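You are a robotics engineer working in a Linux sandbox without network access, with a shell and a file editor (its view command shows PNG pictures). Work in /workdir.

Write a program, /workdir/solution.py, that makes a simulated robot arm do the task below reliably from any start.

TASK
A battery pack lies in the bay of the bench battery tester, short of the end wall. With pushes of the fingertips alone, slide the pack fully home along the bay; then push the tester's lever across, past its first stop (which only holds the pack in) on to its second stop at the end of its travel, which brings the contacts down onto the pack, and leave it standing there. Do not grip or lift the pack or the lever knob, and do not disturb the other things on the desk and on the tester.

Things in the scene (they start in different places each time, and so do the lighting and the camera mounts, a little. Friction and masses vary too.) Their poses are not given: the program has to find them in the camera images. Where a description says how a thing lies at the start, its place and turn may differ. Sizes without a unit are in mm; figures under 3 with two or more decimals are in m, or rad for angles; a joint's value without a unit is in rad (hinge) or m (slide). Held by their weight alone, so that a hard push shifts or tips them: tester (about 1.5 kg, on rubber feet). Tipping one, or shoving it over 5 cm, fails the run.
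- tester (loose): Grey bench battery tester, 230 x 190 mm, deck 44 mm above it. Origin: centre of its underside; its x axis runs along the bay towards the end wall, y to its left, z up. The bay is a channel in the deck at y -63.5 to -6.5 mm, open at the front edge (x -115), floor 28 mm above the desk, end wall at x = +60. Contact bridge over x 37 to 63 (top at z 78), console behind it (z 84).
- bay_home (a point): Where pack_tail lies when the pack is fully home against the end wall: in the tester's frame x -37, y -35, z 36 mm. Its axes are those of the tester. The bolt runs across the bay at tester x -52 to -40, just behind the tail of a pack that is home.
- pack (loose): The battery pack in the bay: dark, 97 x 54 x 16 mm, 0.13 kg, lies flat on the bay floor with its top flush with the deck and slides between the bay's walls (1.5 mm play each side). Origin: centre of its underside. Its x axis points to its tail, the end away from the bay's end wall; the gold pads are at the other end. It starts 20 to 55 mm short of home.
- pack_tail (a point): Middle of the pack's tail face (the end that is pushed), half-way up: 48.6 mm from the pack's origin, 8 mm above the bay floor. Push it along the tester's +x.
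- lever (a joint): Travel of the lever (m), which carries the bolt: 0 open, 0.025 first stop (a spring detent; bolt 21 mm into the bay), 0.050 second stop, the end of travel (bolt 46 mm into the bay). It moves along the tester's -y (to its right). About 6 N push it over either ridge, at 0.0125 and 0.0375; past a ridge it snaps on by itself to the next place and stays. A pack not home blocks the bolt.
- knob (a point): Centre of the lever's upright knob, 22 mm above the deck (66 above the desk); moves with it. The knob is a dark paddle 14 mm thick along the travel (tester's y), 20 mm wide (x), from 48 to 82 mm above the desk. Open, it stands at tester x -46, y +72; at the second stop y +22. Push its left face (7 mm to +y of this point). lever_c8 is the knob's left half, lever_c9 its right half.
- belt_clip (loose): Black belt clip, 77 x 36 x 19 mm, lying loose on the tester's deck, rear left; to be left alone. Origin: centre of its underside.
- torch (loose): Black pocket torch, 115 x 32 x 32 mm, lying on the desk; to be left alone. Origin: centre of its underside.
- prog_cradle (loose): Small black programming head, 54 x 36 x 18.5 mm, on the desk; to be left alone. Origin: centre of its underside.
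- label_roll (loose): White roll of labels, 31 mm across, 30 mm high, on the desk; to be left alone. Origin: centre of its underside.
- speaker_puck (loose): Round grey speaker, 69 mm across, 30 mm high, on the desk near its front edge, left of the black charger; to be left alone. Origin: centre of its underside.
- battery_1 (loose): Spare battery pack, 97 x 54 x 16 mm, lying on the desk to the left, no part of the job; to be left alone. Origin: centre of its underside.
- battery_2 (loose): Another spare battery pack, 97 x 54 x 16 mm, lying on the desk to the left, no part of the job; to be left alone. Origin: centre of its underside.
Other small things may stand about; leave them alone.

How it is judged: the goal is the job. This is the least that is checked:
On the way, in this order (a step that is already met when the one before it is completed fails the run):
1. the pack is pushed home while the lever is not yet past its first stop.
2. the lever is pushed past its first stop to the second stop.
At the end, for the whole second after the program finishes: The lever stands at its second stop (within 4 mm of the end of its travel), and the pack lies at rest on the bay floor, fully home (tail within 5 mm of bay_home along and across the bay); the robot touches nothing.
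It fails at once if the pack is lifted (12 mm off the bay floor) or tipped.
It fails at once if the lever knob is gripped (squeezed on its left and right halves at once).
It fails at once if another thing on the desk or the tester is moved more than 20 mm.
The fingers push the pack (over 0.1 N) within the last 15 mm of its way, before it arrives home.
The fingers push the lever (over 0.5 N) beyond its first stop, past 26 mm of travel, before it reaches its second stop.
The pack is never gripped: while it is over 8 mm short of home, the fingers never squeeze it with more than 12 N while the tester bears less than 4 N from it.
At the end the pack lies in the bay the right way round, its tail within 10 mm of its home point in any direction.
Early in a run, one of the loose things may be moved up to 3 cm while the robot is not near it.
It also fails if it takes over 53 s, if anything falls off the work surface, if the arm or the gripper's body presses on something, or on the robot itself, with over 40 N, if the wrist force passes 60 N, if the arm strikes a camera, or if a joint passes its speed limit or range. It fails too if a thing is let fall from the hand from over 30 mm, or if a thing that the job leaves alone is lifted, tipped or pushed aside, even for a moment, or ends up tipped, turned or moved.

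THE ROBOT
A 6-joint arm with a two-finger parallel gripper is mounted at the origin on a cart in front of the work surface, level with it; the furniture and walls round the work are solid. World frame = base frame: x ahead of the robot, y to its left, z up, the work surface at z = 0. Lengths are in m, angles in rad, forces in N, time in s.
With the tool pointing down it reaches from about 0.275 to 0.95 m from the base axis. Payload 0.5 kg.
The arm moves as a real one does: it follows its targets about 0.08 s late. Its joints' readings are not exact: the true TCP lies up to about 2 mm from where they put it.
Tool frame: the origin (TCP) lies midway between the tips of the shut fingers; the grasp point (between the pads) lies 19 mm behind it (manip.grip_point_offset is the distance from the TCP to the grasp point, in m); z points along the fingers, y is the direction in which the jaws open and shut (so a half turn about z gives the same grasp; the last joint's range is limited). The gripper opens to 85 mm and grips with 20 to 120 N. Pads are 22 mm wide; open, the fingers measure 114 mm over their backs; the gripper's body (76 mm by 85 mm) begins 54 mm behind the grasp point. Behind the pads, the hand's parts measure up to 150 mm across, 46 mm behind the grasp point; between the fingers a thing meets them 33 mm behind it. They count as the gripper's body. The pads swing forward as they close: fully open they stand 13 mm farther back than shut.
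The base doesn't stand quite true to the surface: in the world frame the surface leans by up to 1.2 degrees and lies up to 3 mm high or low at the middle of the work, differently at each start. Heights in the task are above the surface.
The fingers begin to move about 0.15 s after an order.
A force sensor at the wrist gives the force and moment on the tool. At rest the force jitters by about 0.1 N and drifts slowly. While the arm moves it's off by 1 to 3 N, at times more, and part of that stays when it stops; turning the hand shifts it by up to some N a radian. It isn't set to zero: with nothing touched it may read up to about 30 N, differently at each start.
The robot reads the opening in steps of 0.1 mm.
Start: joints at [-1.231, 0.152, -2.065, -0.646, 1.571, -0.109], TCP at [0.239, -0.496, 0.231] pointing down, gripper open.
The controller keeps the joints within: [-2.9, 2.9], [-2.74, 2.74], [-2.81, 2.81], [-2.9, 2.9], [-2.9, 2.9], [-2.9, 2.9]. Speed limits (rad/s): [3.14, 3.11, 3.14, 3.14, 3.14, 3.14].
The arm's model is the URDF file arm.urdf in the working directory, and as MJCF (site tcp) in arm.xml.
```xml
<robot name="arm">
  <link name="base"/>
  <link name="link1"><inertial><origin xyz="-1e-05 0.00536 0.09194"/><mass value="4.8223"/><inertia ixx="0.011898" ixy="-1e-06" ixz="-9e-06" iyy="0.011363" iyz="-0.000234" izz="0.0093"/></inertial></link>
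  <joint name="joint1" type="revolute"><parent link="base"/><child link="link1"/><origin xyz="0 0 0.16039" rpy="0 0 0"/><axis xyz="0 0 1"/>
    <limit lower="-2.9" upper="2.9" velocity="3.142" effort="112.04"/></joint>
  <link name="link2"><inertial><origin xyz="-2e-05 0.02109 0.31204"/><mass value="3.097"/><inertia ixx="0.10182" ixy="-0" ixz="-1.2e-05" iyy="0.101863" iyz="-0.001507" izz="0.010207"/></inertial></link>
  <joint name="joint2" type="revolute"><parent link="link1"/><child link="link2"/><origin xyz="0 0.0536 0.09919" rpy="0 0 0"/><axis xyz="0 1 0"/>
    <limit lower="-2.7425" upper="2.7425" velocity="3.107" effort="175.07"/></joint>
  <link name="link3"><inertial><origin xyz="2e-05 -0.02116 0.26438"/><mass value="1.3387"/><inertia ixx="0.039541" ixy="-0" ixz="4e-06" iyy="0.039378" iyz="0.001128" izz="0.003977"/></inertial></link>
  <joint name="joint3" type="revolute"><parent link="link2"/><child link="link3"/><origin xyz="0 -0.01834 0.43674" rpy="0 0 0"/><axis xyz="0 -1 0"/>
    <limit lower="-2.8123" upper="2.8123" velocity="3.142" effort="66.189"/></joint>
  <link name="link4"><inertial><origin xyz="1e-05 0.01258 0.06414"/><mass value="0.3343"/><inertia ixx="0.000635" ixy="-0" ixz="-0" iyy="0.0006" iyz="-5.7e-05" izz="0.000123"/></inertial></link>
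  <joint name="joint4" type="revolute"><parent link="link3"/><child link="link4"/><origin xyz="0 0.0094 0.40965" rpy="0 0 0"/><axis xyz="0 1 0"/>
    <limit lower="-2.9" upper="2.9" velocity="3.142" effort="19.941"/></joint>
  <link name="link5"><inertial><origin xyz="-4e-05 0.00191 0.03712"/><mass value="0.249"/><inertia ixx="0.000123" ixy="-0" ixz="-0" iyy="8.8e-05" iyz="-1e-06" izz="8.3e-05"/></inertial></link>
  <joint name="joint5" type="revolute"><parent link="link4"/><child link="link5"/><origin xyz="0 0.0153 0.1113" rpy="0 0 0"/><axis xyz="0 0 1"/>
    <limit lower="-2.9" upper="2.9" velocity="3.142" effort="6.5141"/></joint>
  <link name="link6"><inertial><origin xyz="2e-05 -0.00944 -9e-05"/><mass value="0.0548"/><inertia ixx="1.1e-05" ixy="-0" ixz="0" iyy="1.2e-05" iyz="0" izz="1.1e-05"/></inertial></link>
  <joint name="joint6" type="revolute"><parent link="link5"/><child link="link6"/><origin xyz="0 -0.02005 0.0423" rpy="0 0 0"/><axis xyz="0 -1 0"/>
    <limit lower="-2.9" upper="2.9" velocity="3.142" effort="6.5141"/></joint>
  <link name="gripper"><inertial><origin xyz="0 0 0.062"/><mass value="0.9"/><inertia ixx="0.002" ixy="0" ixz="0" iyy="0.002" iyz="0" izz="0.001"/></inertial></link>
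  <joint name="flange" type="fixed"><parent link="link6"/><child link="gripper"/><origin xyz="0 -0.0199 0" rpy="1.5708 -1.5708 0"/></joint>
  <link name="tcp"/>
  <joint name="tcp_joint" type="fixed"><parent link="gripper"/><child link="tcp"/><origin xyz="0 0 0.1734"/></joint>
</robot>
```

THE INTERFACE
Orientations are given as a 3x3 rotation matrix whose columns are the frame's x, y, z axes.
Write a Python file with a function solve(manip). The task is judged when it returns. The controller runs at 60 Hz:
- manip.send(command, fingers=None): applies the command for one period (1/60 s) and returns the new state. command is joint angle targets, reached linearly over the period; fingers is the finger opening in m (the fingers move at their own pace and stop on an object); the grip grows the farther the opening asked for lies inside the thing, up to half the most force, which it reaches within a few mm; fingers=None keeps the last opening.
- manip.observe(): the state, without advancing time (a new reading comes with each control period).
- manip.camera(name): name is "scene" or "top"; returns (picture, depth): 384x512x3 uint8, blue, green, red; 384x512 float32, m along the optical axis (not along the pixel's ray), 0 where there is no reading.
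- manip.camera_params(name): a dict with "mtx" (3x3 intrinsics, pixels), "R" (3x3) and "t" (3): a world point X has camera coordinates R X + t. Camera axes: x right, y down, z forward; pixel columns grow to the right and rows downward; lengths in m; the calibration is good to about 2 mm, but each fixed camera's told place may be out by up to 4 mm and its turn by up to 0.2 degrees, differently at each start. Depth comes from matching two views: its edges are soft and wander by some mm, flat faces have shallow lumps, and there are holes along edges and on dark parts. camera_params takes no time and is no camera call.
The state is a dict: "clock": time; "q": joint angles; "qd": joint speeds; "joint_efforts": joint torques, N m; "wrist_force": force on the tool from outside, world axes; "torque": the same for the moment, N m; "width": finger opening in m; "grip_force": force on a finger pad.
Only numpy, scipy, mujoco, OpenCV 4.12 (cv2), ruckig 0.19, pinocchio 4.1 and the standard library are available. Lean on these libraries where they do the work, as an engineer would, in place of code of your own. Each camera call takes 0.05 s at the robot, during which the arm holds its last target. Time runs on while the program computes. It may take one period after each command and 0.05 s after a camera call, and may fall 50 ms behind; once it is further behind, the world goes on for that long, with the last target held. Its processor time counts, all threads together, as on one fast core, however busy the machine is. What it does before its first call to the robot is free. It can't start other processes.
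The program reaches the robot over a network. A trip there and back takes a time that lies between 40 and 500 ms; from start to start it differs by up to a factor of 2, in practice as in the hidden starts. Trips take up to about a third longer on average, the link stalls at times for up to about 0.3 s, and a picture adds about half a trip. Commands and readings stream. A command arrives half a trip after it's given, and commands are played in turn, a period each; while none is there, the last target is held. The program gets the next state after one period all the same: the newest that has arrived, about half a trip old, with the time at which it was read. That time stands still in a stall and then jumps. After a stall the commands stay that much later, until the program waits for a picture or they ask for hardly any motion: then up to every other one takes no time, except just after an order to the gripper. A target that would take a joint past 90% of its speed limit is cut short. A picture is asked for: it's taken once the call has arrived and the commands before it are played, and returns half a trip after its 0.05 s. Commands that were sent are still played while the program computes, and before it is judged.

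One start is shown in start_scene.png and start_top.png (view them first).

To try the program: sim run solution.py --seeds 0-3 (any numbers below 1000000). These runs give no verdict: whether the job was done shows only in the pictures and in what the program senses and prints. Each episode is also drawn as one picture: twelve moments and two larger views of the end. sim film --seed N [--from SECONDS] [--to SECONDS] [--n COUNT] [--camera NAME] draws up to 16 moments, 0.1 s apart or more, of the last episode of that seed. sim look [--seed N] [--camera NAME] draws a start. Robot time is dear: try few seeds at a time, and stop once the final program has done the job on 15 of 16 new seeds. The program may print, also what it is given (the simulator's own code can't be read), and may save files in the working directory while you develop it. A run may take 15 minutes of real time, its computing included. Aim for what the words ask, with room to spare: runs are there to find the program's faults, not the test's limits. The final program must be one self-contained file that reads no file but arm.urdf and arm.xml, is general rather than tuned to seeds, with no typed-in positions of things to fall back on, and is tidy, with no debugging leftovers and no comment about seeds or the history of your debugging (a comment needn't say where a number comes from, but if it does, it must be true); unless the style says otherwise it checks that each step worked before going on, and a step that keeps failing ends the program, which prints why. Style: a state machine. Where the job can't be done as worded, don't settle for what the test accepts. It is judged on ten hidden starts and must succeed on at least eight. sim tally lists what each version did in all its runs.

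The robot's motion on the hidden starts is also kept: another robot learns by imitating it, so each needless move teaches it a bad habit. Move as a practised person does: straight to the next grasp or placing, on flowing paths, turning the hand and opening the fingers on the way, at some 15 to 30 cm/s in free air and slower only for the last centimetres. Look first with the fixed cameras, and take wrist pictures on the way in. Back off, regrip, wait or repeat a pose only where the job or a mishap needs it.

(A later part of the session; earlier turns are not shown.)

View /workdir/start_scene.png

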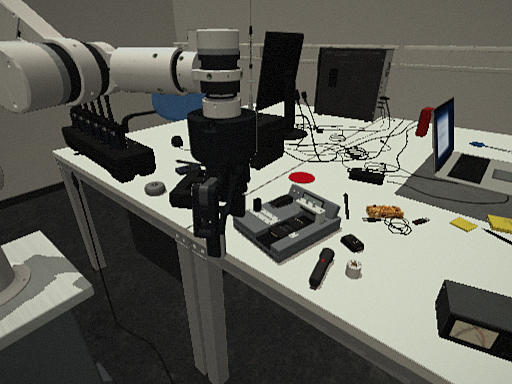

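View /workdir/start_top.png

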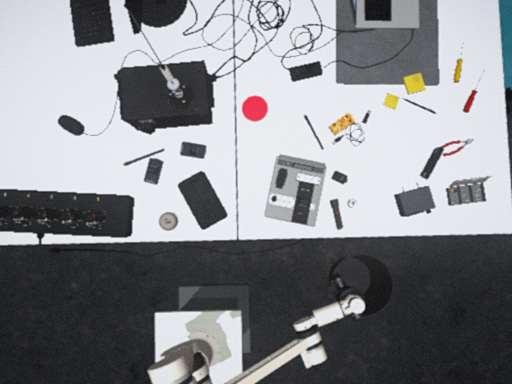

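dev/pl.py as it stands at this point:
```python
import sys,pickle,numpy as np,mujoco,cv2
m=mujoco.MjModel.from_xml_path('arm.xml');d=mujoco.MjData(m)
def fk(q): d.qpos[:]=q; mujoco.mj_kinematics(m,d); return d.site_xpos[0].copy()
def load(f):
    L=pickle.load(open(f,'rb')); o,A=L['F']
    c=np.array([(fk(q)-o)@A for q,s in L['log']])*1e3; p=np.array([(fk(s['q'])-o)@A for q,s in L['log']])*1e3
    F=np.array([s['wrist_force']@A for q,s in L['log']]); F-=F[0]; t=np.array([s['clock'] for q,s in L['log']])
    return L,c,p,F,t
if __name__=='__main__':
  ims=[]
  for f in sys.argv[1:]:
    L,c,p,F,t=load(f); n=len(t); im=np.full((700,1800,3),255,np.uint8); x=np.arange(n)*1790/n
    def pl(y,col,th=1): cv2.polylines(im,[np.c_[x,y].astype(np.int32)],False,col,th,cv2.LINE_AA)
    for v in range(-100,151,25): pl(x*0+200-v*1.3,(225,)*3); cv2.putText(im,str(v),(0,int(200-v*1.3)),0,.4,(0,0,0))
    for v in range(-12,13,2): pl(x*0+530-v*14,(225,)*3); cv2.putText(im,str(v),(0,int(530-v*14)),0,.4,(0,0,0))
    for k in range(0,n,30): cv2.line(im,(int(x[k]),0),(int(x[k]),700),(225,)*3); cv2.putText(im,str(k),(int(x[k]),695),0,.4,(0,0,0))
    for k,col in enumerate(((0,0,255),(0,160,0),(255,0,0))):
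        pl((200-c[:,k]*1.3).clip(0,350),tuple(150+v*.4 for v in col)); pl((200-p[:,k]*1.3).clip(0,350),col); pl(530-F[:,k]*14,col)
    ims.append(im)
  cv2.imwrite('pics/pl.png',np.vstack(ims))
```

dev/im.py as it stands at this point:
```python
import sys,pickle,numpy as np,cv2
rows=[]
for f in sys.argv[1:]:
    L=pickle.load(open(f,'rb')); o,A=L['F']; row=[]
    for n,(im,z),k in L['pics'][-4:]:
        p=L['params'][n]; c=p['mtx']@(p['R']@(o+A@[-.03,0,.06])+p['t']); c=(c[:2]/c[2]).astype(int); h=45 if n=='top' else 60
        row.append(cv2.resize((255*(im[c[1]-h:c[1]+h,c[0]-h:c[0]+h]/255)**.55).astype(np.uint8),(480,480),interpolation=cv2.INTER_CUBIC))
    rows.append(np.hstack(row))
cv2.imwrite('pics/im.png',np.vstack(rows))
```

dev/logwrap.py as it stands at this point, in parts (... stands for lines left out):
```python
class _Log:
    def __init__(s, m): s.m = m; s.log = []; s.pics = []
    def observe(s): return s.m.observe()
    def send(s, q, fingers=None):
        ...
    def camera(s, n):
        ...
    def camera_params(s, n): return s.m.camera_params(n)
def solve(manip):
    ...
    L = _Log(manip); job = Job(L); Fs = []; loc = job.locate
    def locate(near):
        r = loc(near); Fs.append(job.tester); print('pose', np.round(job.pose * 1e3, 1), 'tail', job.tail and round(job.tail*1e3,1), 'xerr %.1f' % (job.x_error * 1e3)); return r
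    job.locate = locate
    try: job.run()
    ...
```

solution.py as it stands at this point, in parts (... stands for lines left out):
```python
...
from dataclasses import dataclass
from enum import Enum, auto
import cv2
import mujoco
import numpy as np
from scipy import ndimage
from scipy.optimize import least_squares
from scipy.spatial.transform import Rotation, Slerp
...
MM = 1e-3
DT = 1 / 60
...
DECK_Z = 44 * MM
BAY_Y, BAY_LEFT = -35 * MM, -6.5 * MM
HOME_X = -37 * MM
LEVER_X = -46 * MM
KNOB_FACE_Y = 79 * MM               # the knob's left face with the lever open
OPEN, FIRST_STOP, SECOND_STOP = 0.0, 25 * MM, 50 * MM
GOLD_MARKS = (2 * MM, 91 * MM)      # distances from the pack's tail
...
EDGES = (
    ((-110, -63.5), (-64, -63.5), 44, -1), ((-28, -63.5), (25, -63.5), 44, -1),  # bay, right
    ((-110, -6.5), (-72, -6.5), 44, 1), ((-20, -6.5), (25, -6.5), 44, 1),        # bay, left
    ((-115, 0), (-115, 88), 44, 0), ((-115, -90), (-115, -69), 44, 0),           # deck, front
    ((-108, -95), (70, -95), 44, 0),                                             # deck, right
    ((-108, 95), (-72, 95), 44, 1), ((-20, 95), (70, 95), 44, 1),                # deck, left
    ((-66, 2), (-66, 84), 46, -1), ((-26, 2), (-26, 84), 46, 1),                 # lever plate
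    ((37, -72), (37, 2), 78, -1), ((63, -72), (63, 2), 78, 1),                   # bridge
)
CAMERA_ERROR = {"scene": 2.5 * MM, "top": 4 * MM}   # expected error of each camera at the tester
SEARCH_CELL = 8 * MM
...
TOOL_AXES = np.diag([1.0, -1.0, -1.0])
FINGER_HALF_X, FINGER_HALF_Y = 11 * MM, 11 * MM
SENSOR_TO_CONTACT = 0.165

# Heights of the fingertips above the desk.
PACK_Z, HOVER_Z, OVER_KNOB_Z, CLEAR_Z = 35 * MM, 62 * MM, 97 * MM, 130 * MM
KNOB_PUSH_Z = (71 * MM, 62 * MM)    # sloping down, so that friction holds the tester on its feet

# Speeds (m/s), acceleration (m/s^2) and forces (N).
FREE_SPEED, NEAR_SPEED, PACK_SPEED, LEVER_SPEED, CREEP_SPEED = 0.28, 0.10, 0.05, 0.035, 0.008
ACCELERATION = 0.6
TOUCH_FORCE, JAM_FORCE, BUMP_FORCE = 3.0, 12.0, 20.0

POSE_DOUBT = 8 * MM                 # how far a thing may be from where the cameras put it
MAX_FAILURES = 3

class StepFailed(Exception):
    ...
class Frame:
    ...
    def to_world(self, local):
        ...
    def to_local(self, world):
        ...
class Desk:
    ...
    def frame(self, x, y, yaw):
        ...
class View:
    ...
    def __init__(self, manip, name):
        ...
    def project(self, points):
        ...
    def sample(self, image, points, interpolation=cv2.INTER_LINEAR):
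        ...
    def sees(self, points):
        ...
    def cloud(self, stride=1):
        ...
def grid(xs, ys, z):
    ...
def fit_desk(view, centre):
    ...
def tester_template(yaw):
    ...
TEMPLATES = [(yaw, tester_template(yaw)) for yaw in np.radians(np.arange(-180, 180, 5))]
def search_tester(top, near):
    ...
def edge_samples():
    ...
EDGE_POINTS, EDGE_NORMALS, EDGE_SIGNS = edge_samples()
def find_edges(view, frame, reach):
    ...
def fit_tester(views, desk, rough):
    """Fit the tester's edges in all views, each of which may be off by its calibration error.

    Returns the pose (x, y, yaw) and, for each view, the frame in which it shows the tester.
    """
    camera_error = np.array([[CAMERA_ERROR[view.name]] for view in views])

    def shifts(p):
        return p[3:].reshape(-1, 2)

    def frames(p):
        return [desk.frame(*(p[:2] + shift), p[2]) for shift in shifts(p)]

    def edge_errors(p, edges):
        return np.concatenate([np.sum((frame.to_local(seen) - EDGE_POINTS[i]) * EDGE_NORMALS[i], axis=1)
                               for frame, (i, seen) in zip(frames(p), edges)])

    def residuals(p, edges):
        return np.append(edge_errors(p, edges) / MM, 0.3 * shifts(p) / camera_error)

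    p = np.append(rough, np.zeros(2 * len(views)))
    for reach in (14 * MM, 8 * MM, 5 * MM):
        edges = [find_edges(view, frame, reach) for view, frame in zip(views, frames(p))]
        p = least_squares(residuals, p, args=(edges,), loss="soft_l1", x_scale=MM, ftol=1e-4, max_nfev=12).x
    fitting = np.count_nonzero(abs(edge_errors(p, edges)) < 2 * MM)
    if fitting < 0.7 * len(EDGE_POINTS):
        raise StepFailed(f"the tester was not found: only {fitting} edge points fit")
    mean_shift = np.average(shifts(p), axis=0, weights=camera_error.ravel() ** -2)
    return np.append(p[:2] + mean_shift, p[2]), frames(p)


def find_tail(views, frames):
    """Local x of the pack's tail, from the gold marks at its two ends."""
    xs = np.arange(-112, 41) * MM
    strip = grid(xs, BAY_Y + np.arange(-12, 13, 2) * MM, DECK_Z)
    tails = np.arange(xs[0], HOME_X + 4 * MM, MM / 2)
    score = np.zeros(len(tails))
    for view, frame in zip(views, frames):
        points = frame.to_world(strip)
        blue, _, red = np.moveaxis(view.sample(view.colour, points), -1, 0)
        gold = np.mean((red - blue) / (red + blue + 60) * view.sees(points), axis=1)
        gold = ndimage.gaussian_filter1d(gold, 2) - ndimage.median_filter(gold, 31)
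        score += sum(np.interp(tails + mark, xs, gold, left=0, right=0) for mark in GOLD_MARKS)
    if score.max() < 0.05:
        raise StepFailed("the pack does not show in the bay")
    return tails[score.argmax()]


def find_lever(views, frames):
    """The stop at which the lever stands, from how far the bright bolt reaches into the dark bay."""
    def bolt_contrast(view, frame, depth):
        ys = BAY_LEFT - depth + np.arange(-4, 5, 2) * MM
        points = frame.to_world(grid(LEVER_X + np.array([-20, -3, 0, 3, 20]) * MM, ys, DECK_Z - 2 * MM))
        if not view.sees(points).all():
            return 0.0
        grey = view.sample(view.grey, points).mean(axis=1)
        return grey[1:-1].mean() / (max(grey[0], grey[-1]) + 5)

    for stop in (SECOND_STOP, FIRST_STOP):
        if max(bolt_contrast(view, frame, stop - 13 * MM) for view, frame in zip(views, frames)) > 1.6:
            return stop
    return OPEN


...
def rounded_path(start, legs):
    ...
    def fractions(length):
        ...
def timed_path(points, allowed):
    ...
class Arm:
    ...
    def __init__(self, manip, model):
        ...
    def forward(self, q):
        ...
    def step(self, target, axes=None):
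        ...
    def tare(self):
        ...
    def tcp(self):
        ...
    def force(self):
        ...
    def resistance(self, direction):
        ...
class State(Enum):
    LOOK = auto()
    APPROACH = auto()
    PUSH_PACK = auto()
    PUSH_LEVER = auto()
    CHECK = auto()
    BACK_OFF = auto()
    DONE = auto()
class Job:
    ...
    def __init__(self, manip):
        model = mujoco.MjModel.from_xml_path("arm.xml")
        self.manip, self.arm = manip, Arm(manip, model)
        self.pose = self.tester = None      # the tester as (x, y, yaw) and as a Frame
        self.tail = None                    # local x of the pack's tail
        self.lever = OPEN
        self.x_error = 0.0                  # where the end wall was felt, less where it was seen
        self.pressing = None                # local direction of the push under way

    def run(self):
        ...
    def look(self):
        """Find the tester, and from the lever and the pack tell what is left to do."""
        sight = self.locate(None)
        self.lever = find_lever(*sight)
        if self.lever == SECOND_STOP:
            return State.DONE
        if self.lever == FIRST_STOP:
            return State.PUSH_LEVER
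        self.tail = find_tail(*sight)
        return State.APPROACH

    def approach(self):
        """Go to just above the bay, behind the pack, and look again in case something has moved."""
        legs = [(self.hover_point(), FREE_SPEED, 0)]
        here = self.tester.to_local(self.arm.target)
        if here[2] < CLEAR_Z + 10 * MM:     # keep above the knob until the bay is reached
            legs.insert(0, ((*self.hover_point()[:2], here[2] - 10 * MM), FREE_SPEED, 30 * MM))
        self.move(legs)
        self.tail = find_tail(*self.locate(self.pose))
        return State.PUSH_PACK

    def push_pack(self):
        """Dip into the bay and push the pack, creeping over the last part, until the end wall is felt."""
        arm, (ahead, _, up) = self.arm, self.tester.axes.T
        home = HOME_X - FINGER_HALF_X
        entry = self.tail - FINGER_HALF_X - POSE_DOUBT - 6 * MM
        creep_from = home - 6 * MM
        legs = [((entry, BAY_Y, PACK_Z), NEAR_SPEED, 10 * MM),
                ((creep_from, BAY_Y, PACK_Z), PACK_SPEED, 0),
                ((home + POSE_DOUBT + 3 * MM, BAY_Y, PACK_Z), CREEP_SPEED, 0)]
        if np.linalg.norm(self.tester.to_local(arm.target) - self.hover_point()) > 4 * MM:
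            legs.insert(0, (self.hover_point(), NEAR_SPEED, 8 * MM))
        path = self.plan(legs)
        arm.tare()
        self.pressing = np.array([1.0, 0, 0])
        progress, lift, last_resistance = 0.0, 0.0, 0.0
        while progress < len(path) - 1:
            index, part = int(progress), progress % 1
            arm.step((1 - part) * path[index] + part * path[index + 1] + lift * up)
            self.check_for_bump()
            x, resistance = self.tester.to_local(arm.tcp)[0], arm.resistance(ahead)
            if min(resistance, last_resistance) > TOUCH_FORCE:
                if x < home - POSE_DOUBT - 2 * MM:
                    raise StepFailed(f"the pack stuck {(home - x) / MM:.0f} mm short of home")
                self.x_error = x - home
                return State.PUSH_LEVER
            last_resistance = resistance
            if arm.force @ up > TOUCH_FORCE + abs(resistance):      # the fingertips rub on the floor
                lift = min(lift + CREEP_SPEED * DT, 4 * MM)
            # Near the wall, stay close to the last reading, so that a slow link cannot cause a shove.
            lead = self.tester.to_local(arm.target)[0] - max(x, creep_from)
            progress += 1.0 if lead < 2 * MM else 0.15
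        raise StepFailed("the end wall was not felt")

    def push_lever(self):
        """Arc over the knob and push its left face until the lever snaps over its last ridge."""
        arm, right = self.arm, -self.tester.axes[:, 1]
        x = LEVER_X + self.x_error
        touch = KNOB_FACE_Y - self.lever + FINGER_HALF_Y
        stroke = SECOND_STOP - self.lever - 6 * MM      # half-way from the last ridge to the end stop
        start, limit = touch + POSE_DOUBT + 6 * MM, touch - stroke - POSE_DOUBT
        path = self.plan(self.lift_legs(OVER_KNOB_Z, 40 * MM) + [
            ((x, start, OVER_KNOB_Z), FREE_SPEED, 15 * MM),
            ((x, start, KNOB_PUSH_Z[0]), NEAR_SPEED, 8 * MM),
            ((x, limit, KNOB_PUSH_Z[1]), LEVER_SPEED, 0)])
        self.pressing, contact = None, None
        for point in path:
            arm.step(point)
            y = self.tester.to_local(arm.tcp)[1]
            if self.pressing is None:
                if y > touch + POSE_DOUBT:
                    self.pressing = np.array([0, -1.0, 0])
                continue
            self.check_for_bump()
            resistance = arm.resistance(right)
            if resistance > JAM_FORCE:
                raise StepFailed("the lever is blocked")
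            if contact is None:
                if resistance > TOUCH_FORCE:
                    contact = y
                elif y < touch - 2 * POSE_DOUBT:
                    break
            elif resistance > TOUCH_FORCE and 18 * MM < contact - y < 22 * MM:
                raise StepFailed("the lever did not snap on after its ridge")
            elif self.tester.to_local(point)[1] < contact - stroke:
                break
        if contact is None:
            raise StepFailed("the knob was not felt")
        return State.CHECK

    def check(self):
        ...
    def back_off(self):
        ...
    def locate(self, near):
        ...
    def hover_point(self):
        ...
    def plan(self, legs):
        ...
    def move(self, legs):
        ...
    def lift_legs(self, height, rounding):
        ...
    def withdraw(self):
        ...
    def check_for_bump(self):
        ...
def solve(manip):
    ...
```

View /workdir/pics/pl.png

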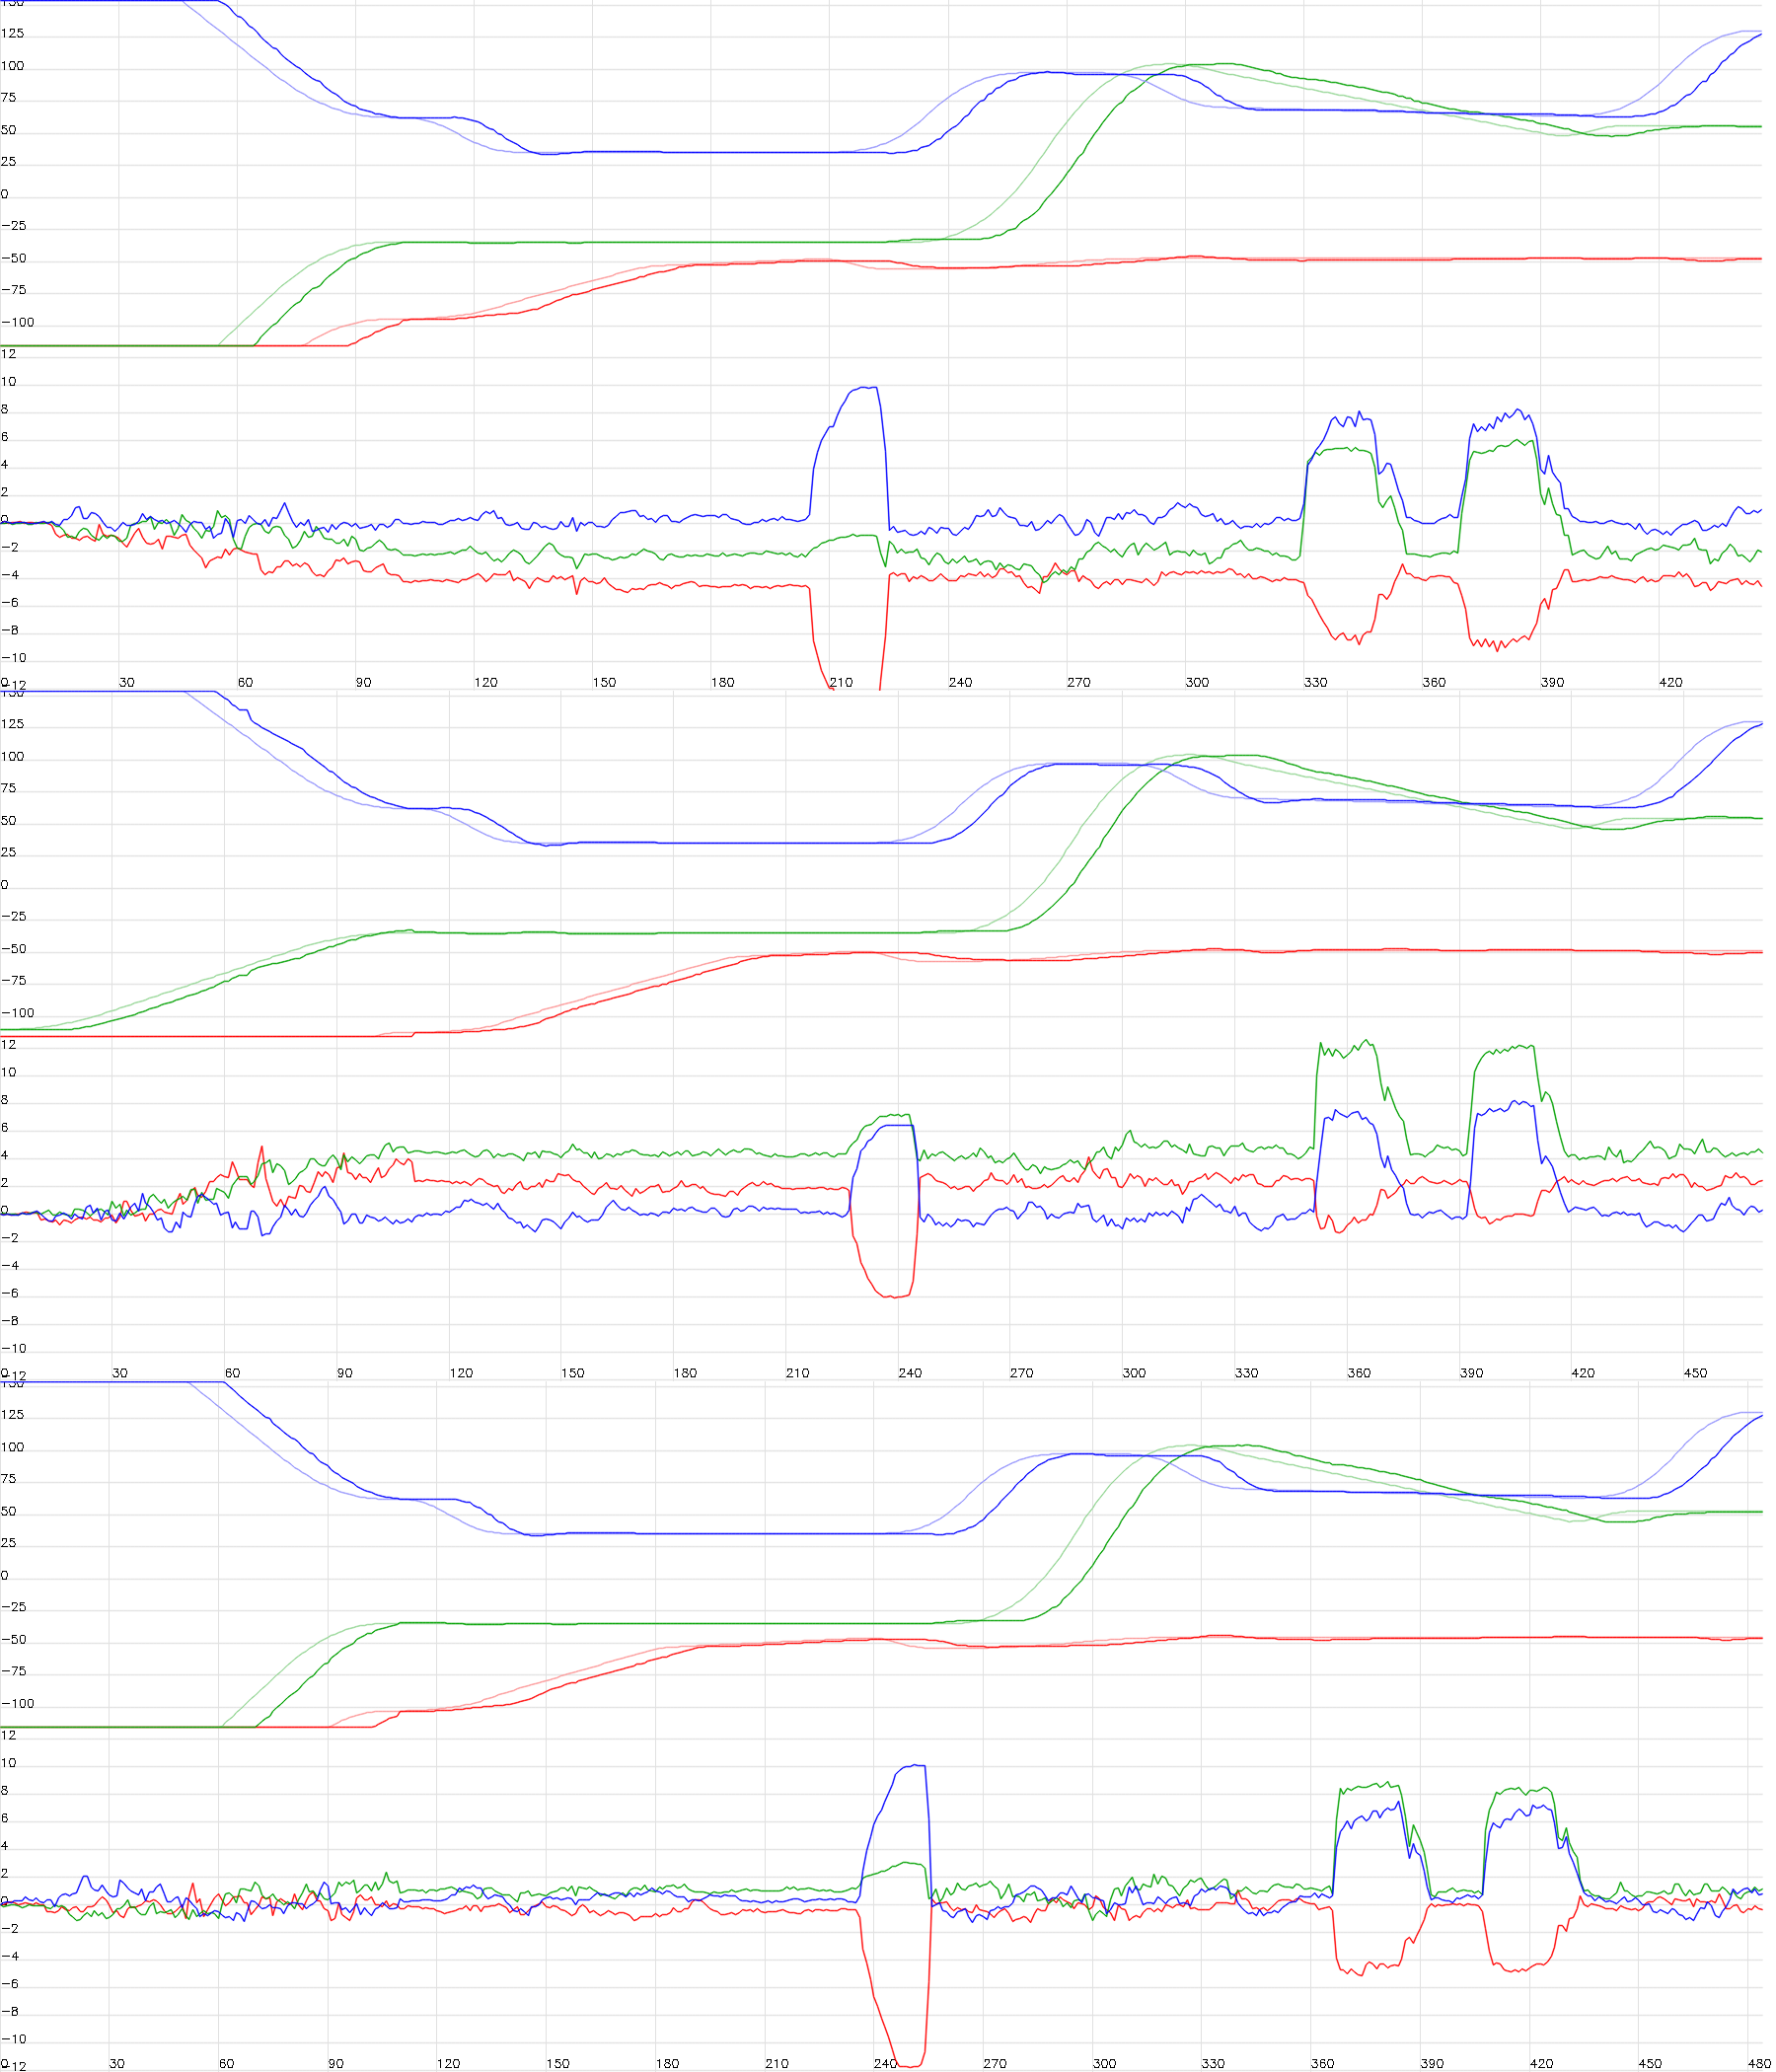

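```bash
cd /workdir; python - <<'E'
s=open('solution.py').read()
s=s.replace("""        self.lever = find_lever(*sight)
        if self.lever == SECOND_STOP:""","""        if self.lever_touched:
            self.lever = find_lever(*sight)
        if self.lever == SECOND_STOP:""")
s=s.replace("        self.lever = OPEN\n","        self.lever, self.lever_touched = OPEN, False\n")
s=s.replace("""                if y > touch + POSE_DOUBT:
                    self.pressing = np.array([0, -1.0, 0])
""","""                if y > touch:       # the hand has passed over the knob
                    self.pressing, self.lever_touched = np.array([0, -1.0, 0]), True
""")
open('solution.py','w').write(s)
E
cat > dev/m.py <<'E'
import sys; sys.path.insert(0,'dev')
from pl import load
src=open('solution.py').read()
src=src.replace("    if fitting <","    OUT.append('fit%d'%fitting)\n    if fitting <").replace("    if score.max() < 0.05","    OUT.append('gold%.2f/%.2f'%(score.max(),score[abs(tails-tails[score.argmax()])>.008].max()))\n    if score.max() < 0.05").replace("        if max(bolt_contrast","        OUT.append('bolt'+'/'.join('%.1f'%bolt_contrast(v,f,stop-13*MM) for v,f in zip(views,frames)))\n        if max(bolt_contrast")
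OUT=[]; exec(src)
class M:
    def __init__(s,L): s.L=L; s.i=iter(L['pics'])
    def camera(s,n): return next(s.i)[1]
    def camera_params(s,n): return s.L['params'][n]
for f in sys.argv[1:]:
    L,c,p,F,t=load(f); m=M(L); near=None; print(f)
    n=len(L['pics'])//2
    for k in range(n):
        OUT.clear(); vs=[View(m,'scene'),View(m,'top')]; r=search_tester(vs[1],near); d=fit_desk(vs[0],r[:2]); near,fr=fit_tester(vs,d,r)
        if k<n-1:
            try: OUT.append('tail%.0f'%(1e3*find_tail(vs,fr)))
            except StepFailed: pass
        if k!=1: find_lever(vs,fr)
        print('   ',*OUT)
    k0=L['pics'][2][2]; A=L['F'][1]
    T=np.array([s['torque'] for q,s in L['log']]); T=(T-T[k0])@A; rx=T[:,1]/.165; ry=T[:,0]/.165; F=F-F[k0]
    kt=k0+np.argmax(p[k0:,1]>0); kw=k0+np.argmax(rx[k0:kt]>3); kp=k0+np.argmax(rx[k0:kt]>.25)
    on=kt+np.flatnonzero(ry[kt:]>3); y0=p[on[0],1]; g=np.flatnonzero(np.diff(on)>1); last=kt+np.flatnonzero(ry[kt:]>.7)[-1]
    cams={k for _,_,k in L['pics']}
    st=[(i+1,round(t[i+1]-t[i],2),round(np.linalg.norm(p[i+1]-p[i]),1)) for i in range(len(t)-1) if t[i+1]-t[i]>.09 and i+1 not in cams]
    print('    pack touch x %.1f z %.1f slide max %.1f wall x %.1f peak %.1f minz %.1f | knob y %.1f peak %.1f gaps'%(p[kp,0],p[kp,2],rx[k0:kw-3].max(),p[kw,0],rx[k0:kt].max(),p[k0:,2].min(),y0,ry[kt:].max()),[(round(y0-p[on[i],1],1).item(),round(y0-p[on[i+1],1],1).item()) for i in g],'free at %.1f end %.1f'%(y0-p[last,1],y0-p[on[0]:,1].min()),'stalls',np.array(st).tolist())
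E
python dev/m.py logs/*; python dev/im.py logs/*
```

View /workdir/pics/im.png

```text
logs/1799220668.142.pkl
    fit343 gold0.26/0.02 tail-64 bolt0.7/0.8 bolt0.8/0.9
    fit252 gold0.19/0.01 tail-64
    fit257 bolt3.3/5.3
    pack touch x -75.6 z 35.0 slide max 0.6 wall x -49.6 peak 12.3 minz 33.3 | knob y 92.4 peak 7.9 gaps [(12.2, 25.0)] free at 39.1 end 44.7 stalls []
logs/1799220668.699.pkl
    fit269 gold0.24/0.05 tail-81 bolt1.0/1.1 bolt0.8/0.7
    fit208 gold0.13/0.05 tail-83
    fit268 bolt2.7/4.7
    pack touch x -94.6 z 35.1 slide max 1.5 wall x -50.7 peak 9.1 minz 33.1 | knob y 90.7 peak 8.0 gaps [(11.4, 24.9)] free at 38.3 end 44.7 stalls []
logs/1799220671.177.pkl
    fit326 gold0.29/0.06 tail-72 bolt1.1/0.9 bolt1.4/1.0
    fit234 gold0.24/0.04 tail-72
    fit232 bolt2.0/2.7
    pack touch x -79.6 z 35.9 slide max 0.4 wall x -47.8 peak 12.5 minz 33.5 | knob y 89.0 peak 7.8 gaps [(11.8, 25.2)] free at 38.5 end 45.0 stalls []
```

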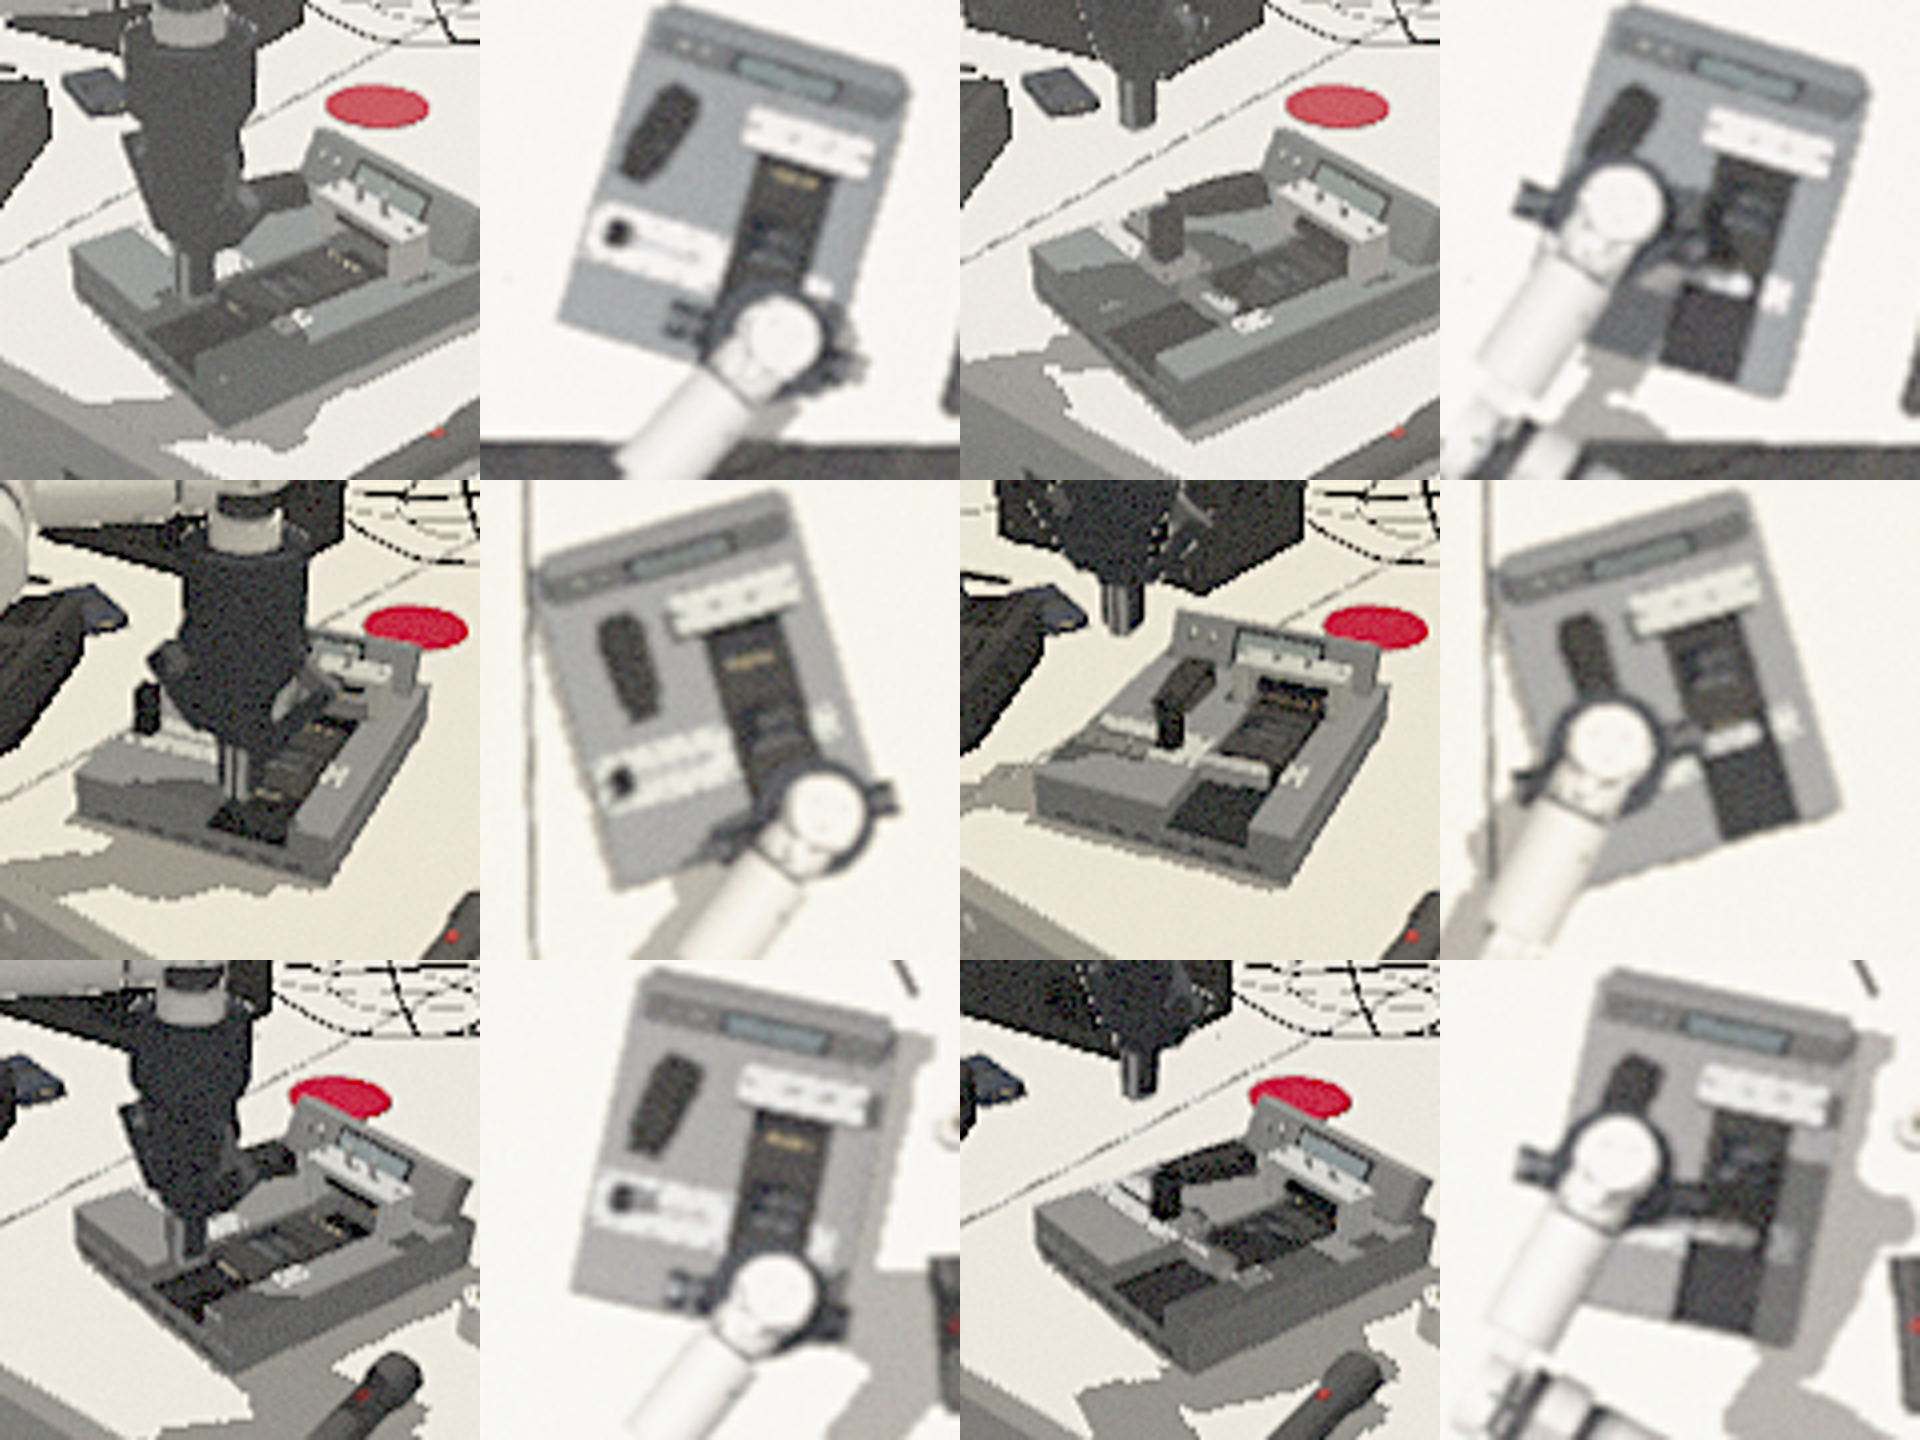

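```bash
cd /workdir; python - <<'E'
s=open('solution.py').read()
def r(a,b):
    global s
    assert s.count(a)==1,a; s=s.replace(a,b)
r('''    if score.max() < 0.05:
        raise StepFailed("the pack does not show in the bay")
    return tails[score.argmax()]''','''    return tails[score.argmax()] if score.max() > 0.07 else None''')
r('at its two ends."""','at its two ends; None if they do not show."""')
r('''        self.tail = find_tail(*sight)
''','''        self.tail = find_tail(*sight)
        if self.tail is None:
            raise StepFailed("the pack does not show in the bay")
''')
r('''        self.tail = find_tail(*self.locate(self.pose))
''','''        tail = find_tail(*self.locate(self.pose))
        if tail is not None:                # from here the hand may hide the pack
            self.tail = tail
''')
r("> 1.6:","> 1.8:"); r("0.035, 0.008","0.035, 0.007"); r("home - 6 * MM","home - 7 * MM")
open('solution.py','w').write(s)
m=open('dev/m.py').read()
m=m.replace('"    if score.max() < 0.05"','"    return tails[score"').replace("\\n    if score.max() < 0.05","\\n    return tails[score").replace("except StepFailed","except TypeError")
open('dev/m.py','w').write(m)
w=open('dev/logwrap.py').read()
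open('dev/fa.py','w').write(s+w.replace("r = loc(near);","r = loc(near)\n        if not Fs: job.pose = job.pose + (.02, -.022, .05); job.tester = Frame(job.tester.origin + (.02, -.022, 0), job.tester.axes)\n       "))
open('dev/fb.py','w').write(s.replace("        start, limit =","        if not self.lever_touched: stroke = .02\n        start, limit =")+w)
open('dev/fc.py','w').write(s.replace("if min(resistance, last_resistance) > TOUCH_FORCE:","if min(resistance, last_resistance) > TOUCH_FORCE or (not self.lever_touched and x > home - 9.5 * MM):").replace("creep_from = home - 7","creep_from = home - 14")+w)
E
mv logs/* old; sim run dev/fa.py --seeds 3; sim run dev/fb.py --seeds 4; sim run dev/fc.py --seeds 5; python dev/pl.py logs/*; python dev/m.py logs/*
```

View /workdir/pics/pl.png

```text
seed 3: ran (11.46 s, 0.33 s of it while the program computed)
  peaks (forces smoothed over 0.04 s; joint_speed as a share of its limit): {'wrist_N': 11.33, 'joint_speed': 0.2}
  printed:
    pose [ 629.9 -400.9  101. ] tail None xerr 0.0
    pose [ 610.4 -378.6   54.6] tail -89.0 xerr 0.0
    pose [ 609.8 -378.8   54.4] tail -89.0 xerr -0.6
    Done: the pack is home and the lever stands at its second stop.
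    /workdir/logs/1799220788.991.pkl
seed 3 drawn, picture: /workdir/pics/film_10_3.png
1 run
seed 4: ran (14.25 s, 0.6 s of it while the program computed)
  peaks (forces smoothed over 0.04 s; joint_speed as a share of its limit): {'wrist_N': 18.24, 'joint_speed': 0.14}
  printed:
    pose [ 595.8 -382.8 -252.5] tail None xerr 0.0
    pose [ 595.6 -382.7 -250.7] tail -71.0 xerr 0.0
    pose [ 595.5 -382.8 -250.8] tail -71.0 xerr 1.8
    CHECK failed: the bolt is not seen at the second stop
    pose [ 595.7 -382.8 -250.5] tail -71.0 xerr 1.8
    pose [ 595.5 -382.7 -250.5] tail -71.0 xerr 1.8
    Done: the pack is home and the lever stands at its second stop.
    /workdir/logs/1799220842.336.pkl
seed 4 drawn, picture: /workdir/pics/film_11_4.png
1 run
seed 5: ran (10.36 s, 0.26 s of it while the program computed)
  peaks (forces smoothed over 0.04 s; joint_speed as a share of its limit): {'wrist_N': 11.86, 'joint_speed': 0.15}
  printed:
    pose [ 552.6 -320.2 -125.7] tail None xerr 0.0
    pose [ 552.1 -320.4 -126. ] tail -91.0 xerr 0.0
    pose [ 552.1 -320.3 -122.3] tail -92.0 xerr -9.4
    Done: the pack is home and the lever stands at its second stop.
    /workdir/logs/1799220891.307.pkl
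seed 5 drawn, picture: /workdir/pics/film_12_5.png
1 run
logs/1799220788.991.pkl
    fit341 gold0.29/0.04 tail-89 bolt0.8/0.9 bolt0.5/0.6
    fit237 gold0.11/0.03 tail-89
    fit285 bolt4.0/3.1
    pack touch x -118.7 z 60.2 slide max 1.6 wall x -48.6 peak 9.2 minz 33.1 | knob y 92.6 peak 7.9 gaps [(11.5, 25.0)] free at 38.7 end 45.0 stalls [[386.0, 0.09, 10.7]]
logs/1799220842.336.pkl
    fit354 gold0.15/0.02 tail-71 bolt1.0/0.8 bolt1.1/1.0
    fit262 gold0.12/0.01 tail-71
    fit295 gold0.07/0.03 bolt0.7/0.9 bolt3.3/4.6
    fit294 gold0.07/0.03 bolt0.6/0.9 bolt3.3/4.7
    fit282 bolt3.2/4.5
    pack touch x -78.7 z 35.9 slide max 0.5 wall x -46.3 peak 15.0 minz 33.4 | knob y 90.8 peak 7.8 gaps [(11.4, 25.6)] free at 38.1 end 45.2 stalls [[191.0, 0.22, 3.2]]
logs/1799220891.307.pkl
    fit289 gold0.13/0.02 tail-91 bolt0.8/1.0 bolt0.5/0.6
    fit230 gold0.10/0.01 tail-92
    fit272 bolt4.1/3.4
Traceback (most recent call last):
  File "/workdir/dev/m.py", line 26, in <module>
    print('    pack touch x %.1f z %.1f slide max %.1f wall x %.1f peak %.1f minz %.1f | knob y %.1f peak %.1f gaps'%(p[kp,0],p[kp,2],rx[k0:kw-3].max(),p[kw,0],rx[k0:kt].max(),p[k0:,2].min(),y0,ry[kt:].max()),[(round(y0-p[on[i],1],1).item(),round(y0-p[on[i+1],1],1).item()) for i in g],'free at %.1f end %.1f'%(y0-p[last,1],y0-p[on[0]:,1].min()),'stalls',np.array(st).tolist())
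                                                                                                                                      ~~~~~~~~~~~~~~~^^
ValueError: zero-size array to reduction operation maximum which has no identity
```

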